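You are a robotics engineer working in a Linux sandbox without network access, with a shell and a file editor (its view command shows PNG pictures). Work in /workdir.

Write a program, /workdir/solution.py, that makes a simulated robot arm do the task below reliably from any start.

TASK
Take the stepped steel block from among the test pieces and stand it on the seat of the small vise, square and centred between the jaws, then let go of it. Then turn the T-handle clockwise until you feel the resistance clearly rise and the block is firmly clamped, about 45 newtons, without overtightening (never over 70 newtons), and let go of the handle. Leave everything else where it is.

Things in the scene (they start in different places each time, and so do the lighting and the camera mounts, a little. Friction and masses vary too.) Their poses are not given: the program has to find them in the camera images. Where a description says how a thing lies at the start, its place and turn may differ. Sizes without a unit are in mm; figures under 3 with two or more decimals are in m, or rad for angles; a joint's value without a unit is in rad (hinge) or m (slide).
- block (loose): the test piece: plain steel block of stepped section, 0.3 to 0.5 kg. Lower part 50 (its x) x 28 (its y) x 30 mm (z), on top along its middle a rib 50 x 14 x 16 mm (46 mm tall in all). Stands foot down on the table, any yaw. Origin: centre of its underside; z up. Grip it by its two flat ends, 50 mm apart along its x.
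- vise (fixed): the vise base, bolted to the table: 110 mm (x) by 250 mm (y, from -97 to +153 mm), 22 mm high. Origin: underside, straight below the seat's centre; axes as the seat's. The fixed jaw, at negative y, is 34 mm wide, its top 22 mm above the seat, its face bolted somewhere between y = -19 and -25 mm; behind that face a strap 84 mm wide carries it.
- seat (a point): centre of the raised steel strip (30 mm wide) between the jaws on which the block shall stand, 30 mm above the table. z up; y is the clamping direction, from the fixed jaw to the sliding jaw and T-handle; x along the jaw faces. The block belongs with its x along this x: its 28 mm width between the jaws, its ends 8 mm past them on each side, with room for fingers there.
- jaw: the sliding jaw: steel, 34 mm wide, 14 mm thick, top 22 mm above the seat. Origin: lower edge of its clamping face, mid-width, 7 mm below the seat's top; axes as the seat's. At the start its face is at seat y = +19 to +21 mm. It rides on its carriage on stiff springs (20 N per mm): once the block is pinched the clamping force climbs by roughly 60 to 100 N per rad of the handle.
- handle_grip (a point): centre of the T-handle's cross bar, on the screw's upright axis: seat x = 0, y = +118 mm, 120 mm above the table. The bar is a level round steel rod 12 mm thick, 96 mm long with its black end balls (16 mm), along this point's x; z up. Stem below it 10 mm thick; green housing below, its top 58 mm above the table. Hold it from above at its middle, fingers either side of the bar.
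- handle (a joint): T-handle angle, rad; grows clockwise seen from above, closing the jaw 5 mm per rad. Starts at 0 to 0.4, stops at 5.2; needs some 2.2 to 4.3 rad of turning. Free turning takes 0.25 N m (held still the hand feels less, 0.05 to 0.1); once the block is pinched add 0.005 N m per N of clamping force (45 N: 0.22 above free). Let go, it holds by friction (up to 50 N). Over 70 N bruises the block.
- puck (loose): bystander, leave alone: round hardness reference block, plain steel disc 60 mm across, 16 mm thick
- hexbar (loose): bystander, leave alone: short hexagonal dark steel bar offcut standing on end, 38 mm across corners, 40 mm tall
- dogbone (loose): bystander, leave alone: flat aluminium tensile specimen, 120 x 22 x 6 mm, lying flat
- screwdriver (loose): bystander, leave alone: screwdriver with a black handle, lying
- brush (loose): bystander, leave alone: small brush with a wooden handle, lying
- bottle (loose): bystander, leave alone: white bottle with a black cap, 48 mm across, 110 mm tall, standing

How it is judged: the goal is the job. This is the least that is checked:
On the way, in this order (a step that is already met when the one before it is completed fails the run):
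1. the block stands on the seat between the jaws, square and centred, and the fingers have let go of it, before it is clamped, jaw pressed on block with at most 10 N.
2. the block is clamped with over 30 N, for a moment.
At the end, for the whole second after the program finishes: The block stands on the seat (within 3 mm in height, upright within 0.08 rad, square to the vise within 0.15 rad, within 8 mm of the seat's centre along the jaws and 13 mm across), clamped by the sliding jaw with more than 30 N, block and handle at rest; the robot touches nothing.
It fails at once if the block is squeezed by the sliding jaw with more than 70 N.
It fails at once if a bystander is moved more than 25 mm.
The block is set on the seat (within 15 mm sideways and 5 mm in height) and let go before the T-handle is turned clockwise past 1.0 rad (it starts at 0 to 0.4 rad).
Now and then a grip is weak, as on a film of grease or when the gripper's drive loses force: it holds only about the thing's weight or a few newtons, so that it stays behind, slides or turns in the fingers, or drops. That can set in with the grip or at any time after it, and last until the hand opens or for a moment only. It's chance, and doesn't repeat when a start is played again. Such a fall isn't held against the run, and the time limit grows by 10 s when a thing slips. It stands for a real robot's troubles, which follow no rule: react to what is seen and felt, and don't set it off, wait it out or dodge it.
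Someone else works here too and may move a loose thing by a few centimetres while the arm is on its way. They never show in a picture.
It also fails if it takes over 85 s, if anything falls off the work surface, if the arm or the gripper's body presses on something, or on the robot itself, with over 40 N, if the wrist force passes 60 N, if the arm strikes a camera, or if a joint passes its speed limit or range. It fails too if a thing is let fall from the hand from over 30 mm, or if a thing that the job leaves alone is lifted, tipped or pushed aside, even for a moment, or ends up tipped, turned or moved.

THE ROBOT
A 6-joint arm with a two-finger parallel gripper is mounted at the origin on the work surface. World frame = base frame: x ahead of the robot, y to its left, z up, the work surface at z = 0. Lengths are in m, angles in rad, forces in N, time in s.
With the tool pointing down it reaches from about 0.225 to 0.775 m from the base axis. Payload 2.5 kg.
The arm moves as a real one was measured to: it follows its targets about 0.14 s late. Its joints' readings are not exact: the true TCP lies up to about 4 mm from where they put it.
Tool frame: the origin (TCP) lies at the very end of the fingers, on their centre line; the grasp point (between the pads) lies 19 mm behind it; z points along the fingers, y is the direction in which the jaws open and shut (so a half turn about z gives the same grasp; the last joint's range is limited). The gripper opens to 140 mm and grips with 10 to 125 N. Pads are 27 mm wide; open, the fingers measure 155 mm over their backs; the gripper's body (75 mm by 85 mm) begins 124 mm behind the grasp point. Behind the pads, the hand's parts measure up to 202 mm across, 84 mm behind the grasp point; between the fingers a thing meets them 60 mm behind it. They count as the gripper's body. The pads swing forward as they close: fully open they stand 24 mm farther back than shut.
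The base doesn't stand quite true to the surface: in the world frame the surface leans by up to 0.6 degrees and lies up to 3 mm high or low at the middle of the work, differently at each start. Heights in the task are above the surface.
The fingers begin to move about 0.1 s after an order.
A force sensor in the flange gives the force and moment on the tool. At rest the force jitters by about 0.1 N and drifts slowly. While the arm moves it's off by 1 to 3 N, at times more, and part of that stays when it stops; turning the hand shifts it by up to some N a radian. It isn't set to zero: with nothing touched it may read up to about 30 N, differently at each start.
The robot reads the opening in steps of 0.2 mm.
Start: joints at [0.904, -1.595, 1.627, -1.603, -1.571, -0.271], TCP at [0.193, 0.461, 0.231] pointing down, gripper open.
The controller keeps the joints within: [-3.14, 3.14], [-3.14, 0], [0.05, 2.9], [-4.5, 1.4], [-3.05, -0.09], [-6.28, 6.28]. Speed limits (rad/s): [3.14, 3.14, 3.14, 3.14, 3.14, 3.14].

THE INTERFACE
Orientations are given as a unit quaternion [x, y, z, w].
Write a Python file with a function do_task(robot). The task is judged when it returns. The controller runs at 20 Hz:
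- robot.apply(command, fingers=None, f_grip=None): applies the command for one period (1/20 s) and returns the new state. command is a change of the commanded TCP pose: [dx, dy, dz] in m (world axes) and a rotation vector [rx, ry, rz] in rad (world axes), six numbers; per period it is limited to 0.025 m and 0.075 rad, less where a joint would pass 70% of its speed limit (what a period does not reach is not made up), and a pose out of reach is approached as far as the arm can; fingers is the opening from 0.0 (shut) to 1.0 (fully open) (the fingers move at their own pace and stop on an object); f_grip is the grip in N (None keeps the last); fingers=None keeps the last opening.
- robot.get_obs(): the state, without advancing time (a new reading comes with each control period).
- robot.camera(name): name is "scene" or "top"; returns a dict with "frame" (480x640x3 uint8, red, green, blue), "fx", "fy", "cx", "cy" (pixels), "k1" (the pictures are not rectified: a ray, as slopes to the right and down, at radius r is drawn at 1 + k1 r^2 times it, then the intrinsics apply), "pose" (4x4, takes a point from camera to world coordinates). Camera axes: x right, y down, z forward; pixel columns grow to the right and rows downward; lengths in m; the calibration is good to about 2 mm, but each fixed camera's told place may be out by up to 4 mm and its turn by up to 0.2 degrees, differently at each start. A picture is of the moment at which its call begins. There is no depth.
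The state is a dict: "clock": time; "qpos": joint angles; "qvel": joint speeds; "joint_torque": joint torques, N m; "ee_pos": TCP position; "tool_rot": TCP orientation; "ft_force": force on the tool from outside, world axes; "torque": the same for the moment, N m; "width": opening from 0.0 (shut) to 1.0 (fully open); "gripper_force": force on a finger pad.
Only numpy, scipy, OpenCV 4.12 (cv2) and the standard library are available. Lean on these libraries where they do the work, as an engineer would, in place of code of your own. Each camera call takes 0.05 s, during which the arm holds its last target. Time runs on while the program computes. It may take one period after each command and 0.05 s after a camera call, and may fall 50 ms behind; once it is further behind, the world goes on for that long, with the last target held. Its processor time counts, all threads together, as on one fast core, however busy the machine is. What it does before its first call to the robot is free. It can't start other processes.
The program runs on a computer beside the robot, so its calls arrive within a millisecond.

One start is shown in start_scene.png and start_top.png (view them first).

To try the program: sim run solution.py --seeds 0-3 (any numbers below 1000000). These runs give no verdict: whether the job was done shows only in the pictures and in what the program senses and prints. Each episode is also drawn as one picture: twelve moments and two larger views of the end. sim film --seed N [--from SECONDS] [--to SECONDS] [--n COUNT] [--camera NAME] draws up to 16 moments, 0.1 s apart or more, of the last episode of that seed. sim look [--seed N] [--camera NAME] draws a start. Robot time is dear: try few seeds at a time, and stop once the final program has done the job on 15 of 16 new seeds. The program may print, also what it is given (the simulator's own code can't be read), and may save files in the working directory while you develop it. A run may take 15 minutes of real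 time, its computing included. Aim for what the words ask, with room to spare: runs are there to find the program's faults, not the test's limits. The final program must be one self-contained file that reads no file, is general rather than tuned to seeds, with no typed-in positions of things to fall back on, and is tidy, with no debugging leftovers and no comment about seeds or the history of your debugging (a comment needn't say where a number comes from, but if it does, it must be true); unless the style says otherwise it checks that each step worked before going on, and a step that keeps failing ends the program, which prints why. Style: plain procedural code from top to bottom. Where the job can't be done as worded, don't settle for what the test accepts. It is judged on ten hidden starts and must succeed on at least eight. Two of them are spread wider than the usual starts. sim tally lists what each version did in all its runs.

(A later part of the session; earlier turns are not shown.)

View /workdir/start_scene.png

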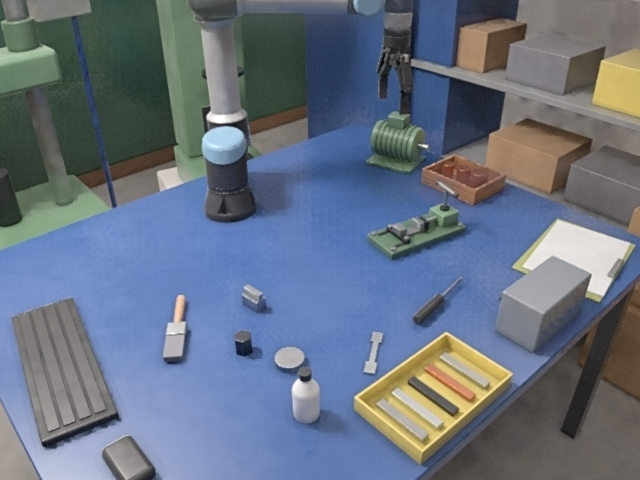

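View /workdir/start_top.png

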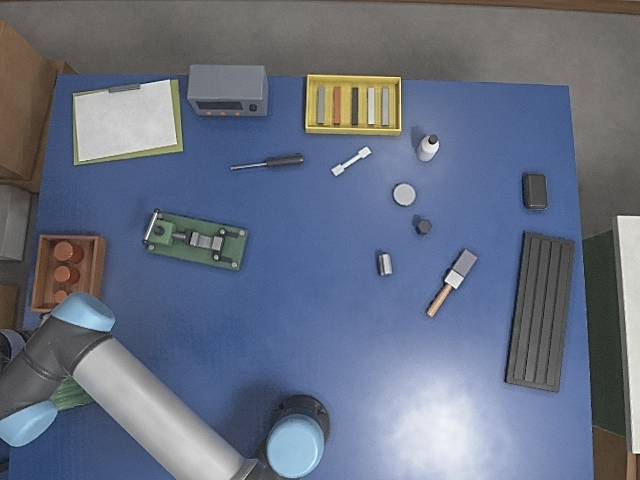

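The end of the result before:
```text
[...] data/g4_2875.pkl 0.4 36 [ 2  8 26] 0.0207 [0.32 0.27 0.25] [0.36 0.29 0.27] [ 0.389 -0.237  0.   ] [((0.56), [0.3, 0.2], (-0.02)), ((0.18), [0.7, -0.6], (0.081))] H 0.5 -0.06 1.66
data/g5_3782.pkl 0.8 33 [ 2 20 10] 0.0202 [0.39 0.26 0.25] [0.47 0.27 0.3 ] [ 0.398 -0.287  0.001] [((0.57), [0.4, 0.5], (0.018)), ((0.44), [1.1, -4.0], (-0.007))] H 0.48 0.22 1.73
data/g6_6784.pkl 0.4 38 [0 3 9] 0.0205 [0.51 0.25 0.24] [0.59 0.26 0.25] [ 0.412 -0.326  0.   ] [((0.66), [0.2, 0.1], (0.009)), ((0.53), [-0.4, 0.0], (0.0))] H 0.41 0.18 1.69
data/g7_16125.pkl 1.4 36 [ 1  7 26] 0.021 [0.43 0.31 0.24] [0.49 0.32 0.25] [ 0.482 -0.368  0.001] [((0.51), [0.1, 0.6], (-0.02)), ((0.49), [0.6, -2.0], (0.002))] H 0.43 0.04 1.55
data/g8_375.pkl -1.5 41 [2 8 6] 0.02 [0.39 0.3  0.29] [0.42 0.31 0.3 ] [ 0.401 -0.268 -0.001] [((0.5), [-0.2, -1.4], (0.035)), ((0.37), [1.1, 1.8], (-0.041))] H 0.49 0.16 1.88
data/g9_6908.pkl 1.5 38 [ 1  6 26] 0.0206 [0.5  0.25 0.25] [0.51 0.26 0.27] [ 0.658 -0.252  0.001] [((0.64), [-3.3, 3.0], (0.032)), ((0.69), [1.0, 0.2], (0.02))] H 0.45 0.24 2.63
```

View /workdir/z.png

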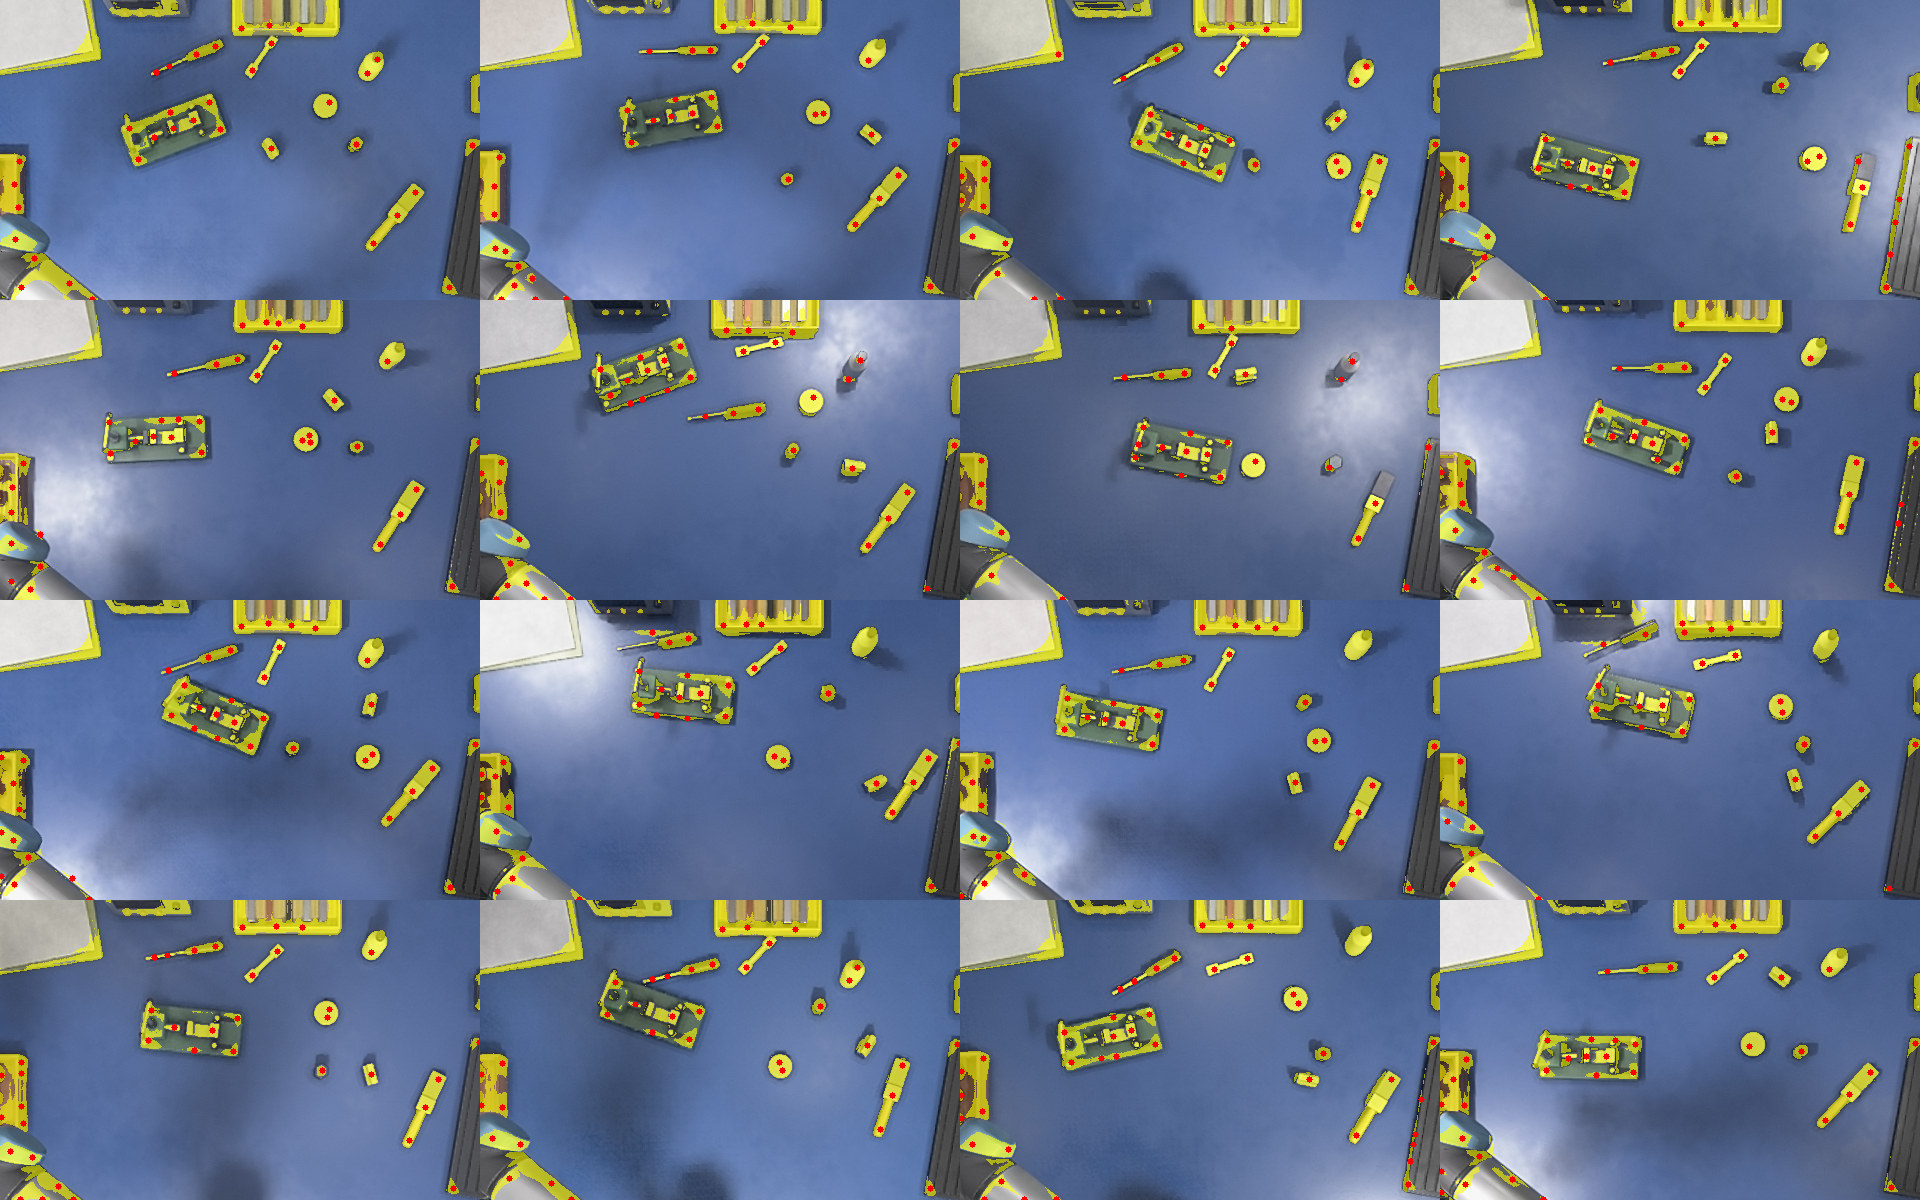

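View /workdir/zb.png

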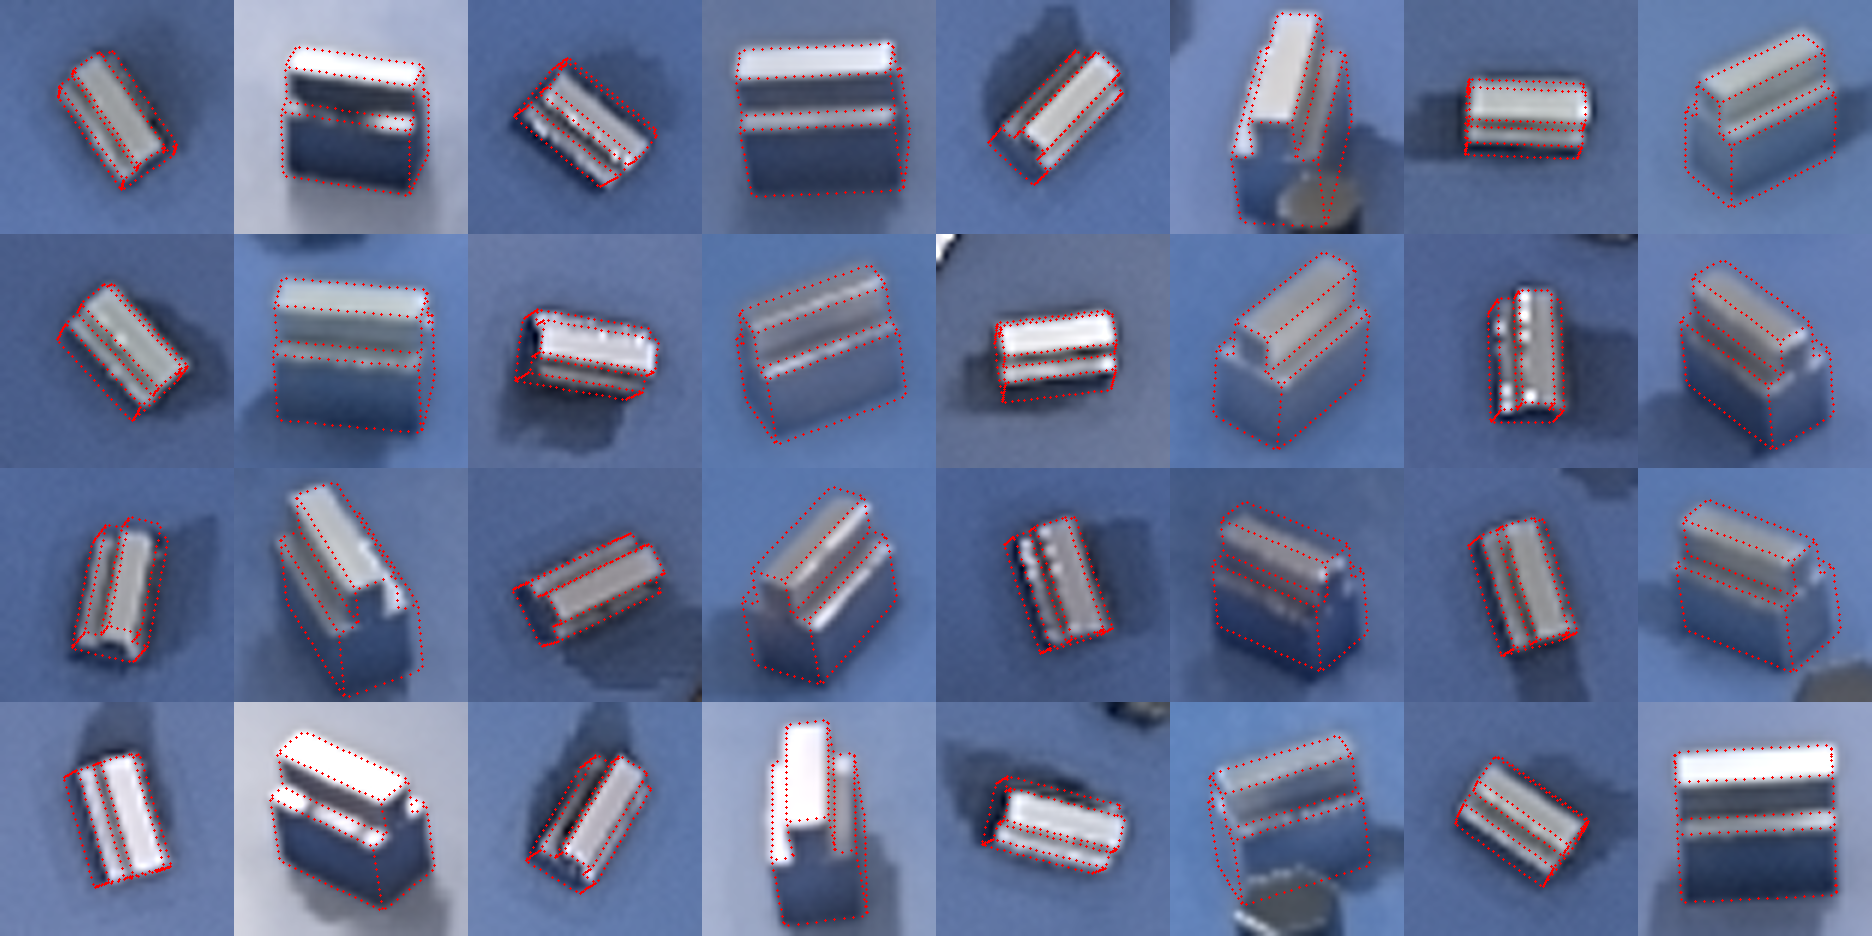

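```bash
cd /workdir; cat > shim.py <<'E'


import pickle as _pk, os as _os
_task = do_task
class _Log:
    def __init__(s, r): s.r = r; s.rows = []; s.shots = []
    def apply(s, c, fingers=None, f_grip=None):
        o = s.r.apply(c, fingers=fingers, f_grip=f_grip); s.rows.append((np.array(c), fingers, f_grip, o)); return o
    def get_obs(s): return s.r.get_obs()
    def camera(s, n):
        c = s.r.camera(n); s.shots.append((n, s.r.get_obs(), c)); return c
def do_task(robot):
    l = _Log(robot); o = robot.get_obs(); name = 'logs/%d.pkl' % int(abs(o['ft_force'][0]) * 1000); print(name)
    try: _task(l)
    finally: _pk.dump((l.rows, l.shots), open(name, 'wb'))
E
mkdir -p logs; cat > exp1.py <<'E'

DT=0.05
def tool(yaw): return Rotation.from_euler('xz',[np.pi,yaw])
def do_task(robot):
    def look(n,k=2): return make_view([robot.camera(n) for _ in range(k)])
    top,scene=look('top'),look('scene')
    o,vy=find_vise(top,scene); V=turn_z(vy)
    P,h=block_candidates(clutter_map(top),o,vy)
    r=max((search([top,scene],BLOCK_MODEL,p,np.arange(0,np.pi,np.pi/18),0.0125) for p in P[:10]),key=lambda a:a[0])
    _,b,by=refine([top,scene],BLOCK_MODEL,*r[1:])
    hy=search([top],make_model(HANDLE_BAR,3*MM),o+V@HANDLE_CENTRE,vy-np.arange(0,.42,.02),0.002,0.001)[2]
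    s=robot.get_obs(); S=dict(p=s['ee_pos'].copy(),y=s['qpos'][0]-s['qpos'][5],o=s)
    def step(d=np.zeros(3),dy=0,**k):
        S['p']=S['p']+d;S['y']+=dy;S['o']=robot.apply(np.r_[d,0,0,dy],**k);return S['o']
    def wait(t,**k):
        for _ in range(round(t/DT)): step(**k)
    def move(p,y=None,v=.3,**k):
        d=p-S['p'];dy=0 if y is None else y-S['y']
        n=int(max(np.linalg.norm(d)/v*1.57,abs(dy)/1.3*1.57,.4)/DT)+1
        for w in np.diff(.5-.5*np.cos(np.linspace(0,np.pi,n+1))): step(d*w,dy*w,**k)
    def note(t): print(t,round(S['o']['clock'],2),((S['o']['ee_pos']-S['p'])*1e3).round(2),S['o']['ft_force'].round(1),round(S['o']['width']*140,1),round(S['o']['gripper_force'],1))
    def near(y,r): return r+(y-r+np.pi/2)%np.pi-np.pi/2
    def touch(dirn,dist,v,thr=3):
        wait(.3);f0=S['o']['ft_force']
        for i in range(int(dist/v/DT)):
            ob=step(dirn*v*DT)
            if -(ob['ft_force']-f0)@dirn>thr:
                p=ob['ee_pos'].copy();step(p-S['p']-dirn*.0003);return p
    note('start')
    move(b+UP*.15,near(by+np.pi/2,1.57),fingers=76/140,f_grip=60);wait(.4);note('hover')
    robot.camera('top');robot.camera('scene')
    move(b+UP*.08);wait(.3);robot.camera('top');robot.camera('scene')
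    move(b+UP*.012,v=.08);wait(.3);note('down');robot.camera('scene')
    wait(1,fingers=0);note('grip')
    move(b+UP*.15,v=.15);wait(.4);note('lift')
    move(o+UP*.15-V[:,1]*.001,near(vy+np.pi/2,S['y']));wait(.4);note('over')
    robot.camera('top');robot.camera('scene')
    move(o+UP*.074-V[:,1]*.001);wait(.3);robot.camera('scene');robot.camera('scene');note('low')
    p=touch(-UP,.04,.006);print('seat',(p-o)@V*1e3);wait(.3);robot.camera('scene');robot.camera('scene')
    if p[2]-o[2]>.055: return
    move(S['p']+UP*.003)
    a=touch(-V[:,1],.02,.005);c=touch(V[:,1],.025,.005);print('jaws',(a-o)@V*1e3,(c-o)@V*1e3)
    m=(a+c)/2;move(m);touch(-UP,.01,.005);wait(.3);robot.camera('scene');robot.camera('scene')
    wait(.8,fingers=76/140);note('released')
    move(m+UP*.12);H=o+V@HANDLE_CENTRE
    move(H+UP*.06,near(hy,0),fingers=40/140);wait(.3);robot.camera('scene');robot.camera('top')
    move(H-UP*.019,v=.08);wait(.4);f0=S['o']['ft_force'];note('at handle')
    def comply(dy=0,**k):
        f=S['o']['ft_force']-f0;f[2]=0
        step(np.clip(f*.00002,-.0005,.0005),dy,**k)
    for i in range(25): comply(fingers=0,f_grip=15)
    note('held')
    for i in range(10): comply(fingers=0,f_grip=80)
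    note('held')
    T=[]
    for i in range(230):
        comply(-.02);T.append(S['o']['torque'][2])
        if i>70 and T[-1]-np.median(T[30:70])>.17 : break
    for i in range(15): comply()
    note('turned');print(i*.02,(S['p']-H)@V*1e3)
    wait(.8,fingers=40/140);move(S['p']+UP*.08);wait(.3);robot.camera('scene');robot.camera('top')
E
cat vis.py exp1.py shim.py > dev.py; time sim run dev.py --seeds 0-2
```

```text
seed 0: ran (46.63 s, 0.88 s of it while the program computed)
  peaks (forces smoothed over 0.04 s; joint_speed as a share of its limit): {'wrist_N': 31.07, 'joint_speed': 0.45}
  printed:
    logs/7154.pkl
    start 1.08 [0. 0. 0.] [  7.2  13.1 -22.4] 140.1 0.0
    hover 6.13 [-0.01  0.01 -0.01] [  6.1  14.1 -22.8] 76.1 0.0
    down 8.73 [-0.01  0.    0.02] [  6.5  13.7 -22.2] 76.1 0.0
    grip 9.78 [ 0.38 -0.17  0.43] [  6.9  12.7 -19.9] 47.9 60.3
    lift 11.63 [-0.18  0.16 -0.46] [  5.7  13.7 -26.5] 47.9 59.8
    over 13.93 [-0.24  0.04 -0.35] [  7.3  13.6 -26. ] 47.9 59.8
    low 14.78 [-0.33  0.07 -0.15] [  6.8  13.9 -26.2] 47.9 59.8
    seat [-0.27881869 -1.05770018 43.86063676]
    jaws [-0.57697839 -8.08417536 46.86872871] [-0.8574009   3.35224149 46.53839144]
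    released 28.53 [-0.01  0.01 -0.  ] [  7.   14.1 -22.1] 76.1 0.0
    at handle 33.88 [-0.01  0.01  0.  ] [ 10.3   6.2 -22.5] 40.1 0.0
    held 35.13 [-0.02 -0.09  0.05] [ 10.9   5.6 -21.2] 11.1 14.5
    held 35.63 [ 0.13 -0.01  0.28] [ 10.1   5.5 -18.9] 8.1 78.8
    turned 43.68 [ 1.06 -0.69  0.33] [  9.8   6.2 -25. ] 8.1 78.9
    0.28 [  3.71508337  -4.49248639 -19.        ]
seed 1: ran (43.28 s, 0.88 s of it while the program computed)
  peaks (forces smoothed over 0.04 s; joint_speed as a share of its limit): {'wrist_N': 30.32, 'joint_speed': 0.46}
  printed:
    logs/1868.pkl
    start 1.08 [0. 0. 0.] [  2.  -12.9  -5.8] 140.1 0.0
    hover 4.73 [-0.01  0.01 -0.  ] [  3.1 -10.   -6.1] 76.1 0.0
    down 7.33 [-0.01  0.    0.02] [  2.9 -10.   -5.5] 76.1 0.0
    grip 8.38 [ 0.08 -0.24  0.31] [  1.3 -10.    1. ] 48.1 59.7
    lift 10.23 [-0.24  0.12 -0.35] [  3.5 -10.2 -10.1] 48.1 59.7
    over 11.83 [-0.28 -0.02 -0.39] [  3.1 -11.1 -10.3] 48.1 59.8
    low 12.68 [-0.37  0.   -0.19] [  3.2 -10.   -8.8] 48.1 59.8
    seat [-0.27506903 -0.88155947 42.12152841]
    jaws [ -0.57275223 -10.0320257   45.05913859] [-0.87980208  5.09562292 44.74112596]
    released 27.88 [-0.01 -0.01 -0.01] [  4.  -10.3  -6. ] 76.1 0.0
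    at handle 33.08 [-0.01 -0.   -0.  ] [ -1.5 -13.1  -5.2] 40.1 0.0
    held 34.33 [ 0.29 -0.2   0.28] [ -0.1 -15.8  -3.1] 11.1 14.5
    held 34.83 [0.37 0.04 0.51] [ -1.5 -13.7   0.4] 8.1 78.5
    turned 40.33 [ 0.69 -0.73  0.53] [ -1.7 -13.5  -1. ] 8.1 78.6
    0.28 [  2.42742255  -4.01891964 -19.        ]
seed 2: ran (18.69 s, 0.89 s of it while the program computed)
  peaks (forces smoothed over 0.04 s; joint_speed as a share of its limit): {'wrist_N': 13.98, 'joint_speed': 0.3}; upsets: ['block was moved 19 mm at 4.3 s']
  printed:
    logs/538.pkl
    start 1.09 [0. 0. 0.] [ -0.7  -4.8 -18.9] 140.1 0.0
    hover 5.54 [-0.    0.01 -0.  ] [ -1.4  -4.2 -18.9] 76.1 0.0
    down 8.14 [-0.01  0.01  0.02] [ -0.3  -4.6 -18.5] 76.1 0.0
    grip 9.19 [ 0.82 -0.29  0.93] [ 1.9 -3.3 -8.4] 47.6 59.4
    lift 11.04 [-0.23  0.2  -0.46] [ -0.1  -4.9 -24.3] 47.4 59.8
    over 13.09 [-0.28  0.04 -0.38] [ -0.7  -5.2 -23.9] 47.4 59.8
    low 13.94 [-0.39  0.06 -0.17] [  0.1  -5.  -24. ] 47.4 59.8
    seat [-0.21294675 -0.60751856 59.02079526]
seed 0 drawn, picture: /workdir/pics/film_19_0.png
seed 1 drawn, picture: /workdir/pics/film_19_1.png
seed 2 drawn, picture: /workdir/pics/film_19_2.png
3 run

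real	2m16.126s
user	0m0.070s
sys	0m0.006s
```

View /workdir/pics/film_19_0.png

```bash
cd /workdir; python3 -c "import matplotlib" ; cat > pl.py <<'E'
import pickle,sys,numpy as np,cv2
def load(n):
    rows,shots=pickle.load(open(f'logs/{n}.pkl','rb'))
    D={k:np.array([r[3][k] for r in rows]) for k in rows[0][3]};D['cmd']=np.array([r[0] for r in rows]);return D,shots
def plot(t,series,W=950,H=190):
    out=[]
    for name,Y in series:
        Y=np.array(Y).reshape(len(t),-1);im=np.full((H,W,3),255,'u1');lo,hi=Y.min(),Y.max()+1e-9
        st=10**np.floor(np.log10((hi-lo)/2));st*=1 if (hi-lo)/st<9 else 2
        fy=lambda y:H-8-(y-lo)/(hi-lo)*(H-16);fx=lambda x:40+(x-t[0])/(t[-1]-t[0])*(W-45)
        for y in np.arange(np.ceil(lo/st)*st,hi,st): cv2.line(im,(40,int(fy(y))),(W,int(fy(y))),(225,)*3);cv2.putText(im,'%.3g'%y,(0,int(fy(y))+4),0,.35,(0,0,0))
        for x in range(int(t[0])+1,int(t[-1])+1): cv2.line(im,(int(fx(x)),0),(int(fx(x)),H),(225,)*3);cv2.putText(im,str(x),(int(fx(x)),H-1),0,.3,(0,0,0))
        for k in range(Y.shape[1]): cv2.polylines(im,[np.c_[fx(t),fy(Y[:,k])].astype(int)],False,[(0,0,255),(0,160,0),(255,0,0)][k],1,cv2.LINE_AA)
        cv2.putText(im,name,(50,14),0,.5,(0,0,0));out.append(im)
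    return np.vstack(out)
def panel(n,a,b):
    D,_=load(n);m=(D['clock']>=a)&(D['clock']<=b);t=D['clock'][m];z=lambda k:D[k][m]-D[k][m][0]
    return plot(t,[(f'{n} F',z('ft_force')),('Mxy',z('torque')[:,:2]),('Mz',z('torque')[:,2]),('q6',D['qpos'][m,5]),('pos',z('ee_pos')*1e3),('w',D['width'][m]*140),('g',D['gripper_force'][m]),('tau6',D['joint_torque'][m,5])])
if __name__=='__main__':
    A=sys.argv[1:];cv2.imwrite('z.png',np.hstack([panel(A[i],float(A[i+1]),float(A[i+2])) for i in range(0,len(A),3)]))
E
python3 pl.py 7154 14.5 28 1868 12.5 27; cp z.png z1.png; python3 pl.py 7154 33.6 44.4 1868 32.8 41; cp z.png z2.png;  python3 pl.py 7154 1 15 538 1 19; cp z.png z3.png
```

View /workdir/z1.png

View /workdir/z2.png

View /workdir/z3.png

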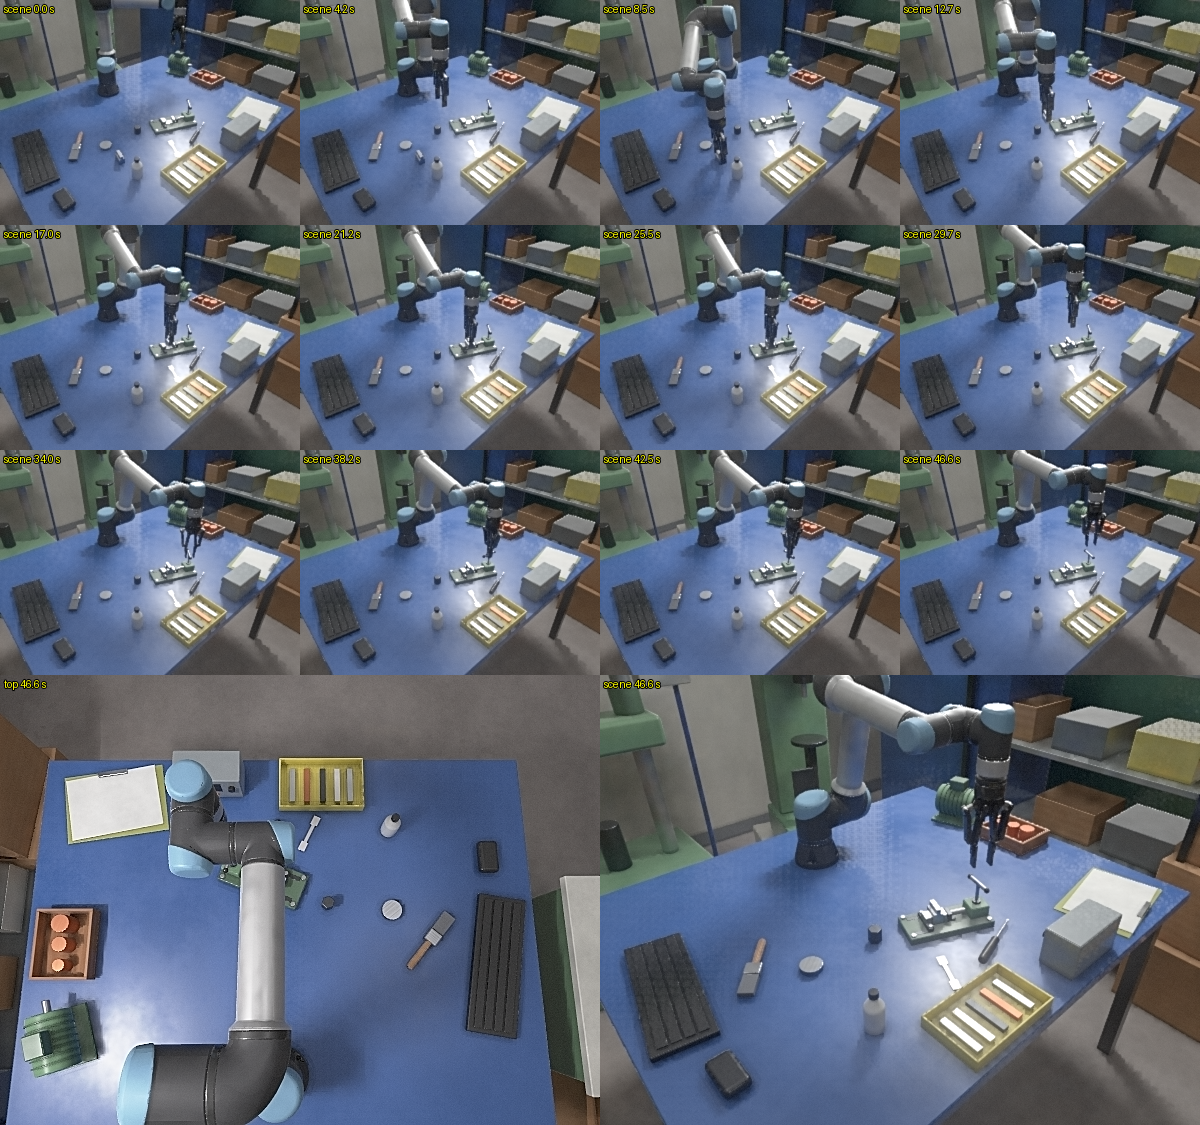

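```text
Traceback (most recent call last):
  File "<string>", line 1, in <module>
    import matplotlib
ModuleNotFoundError: No module named 'matplotlib'
```

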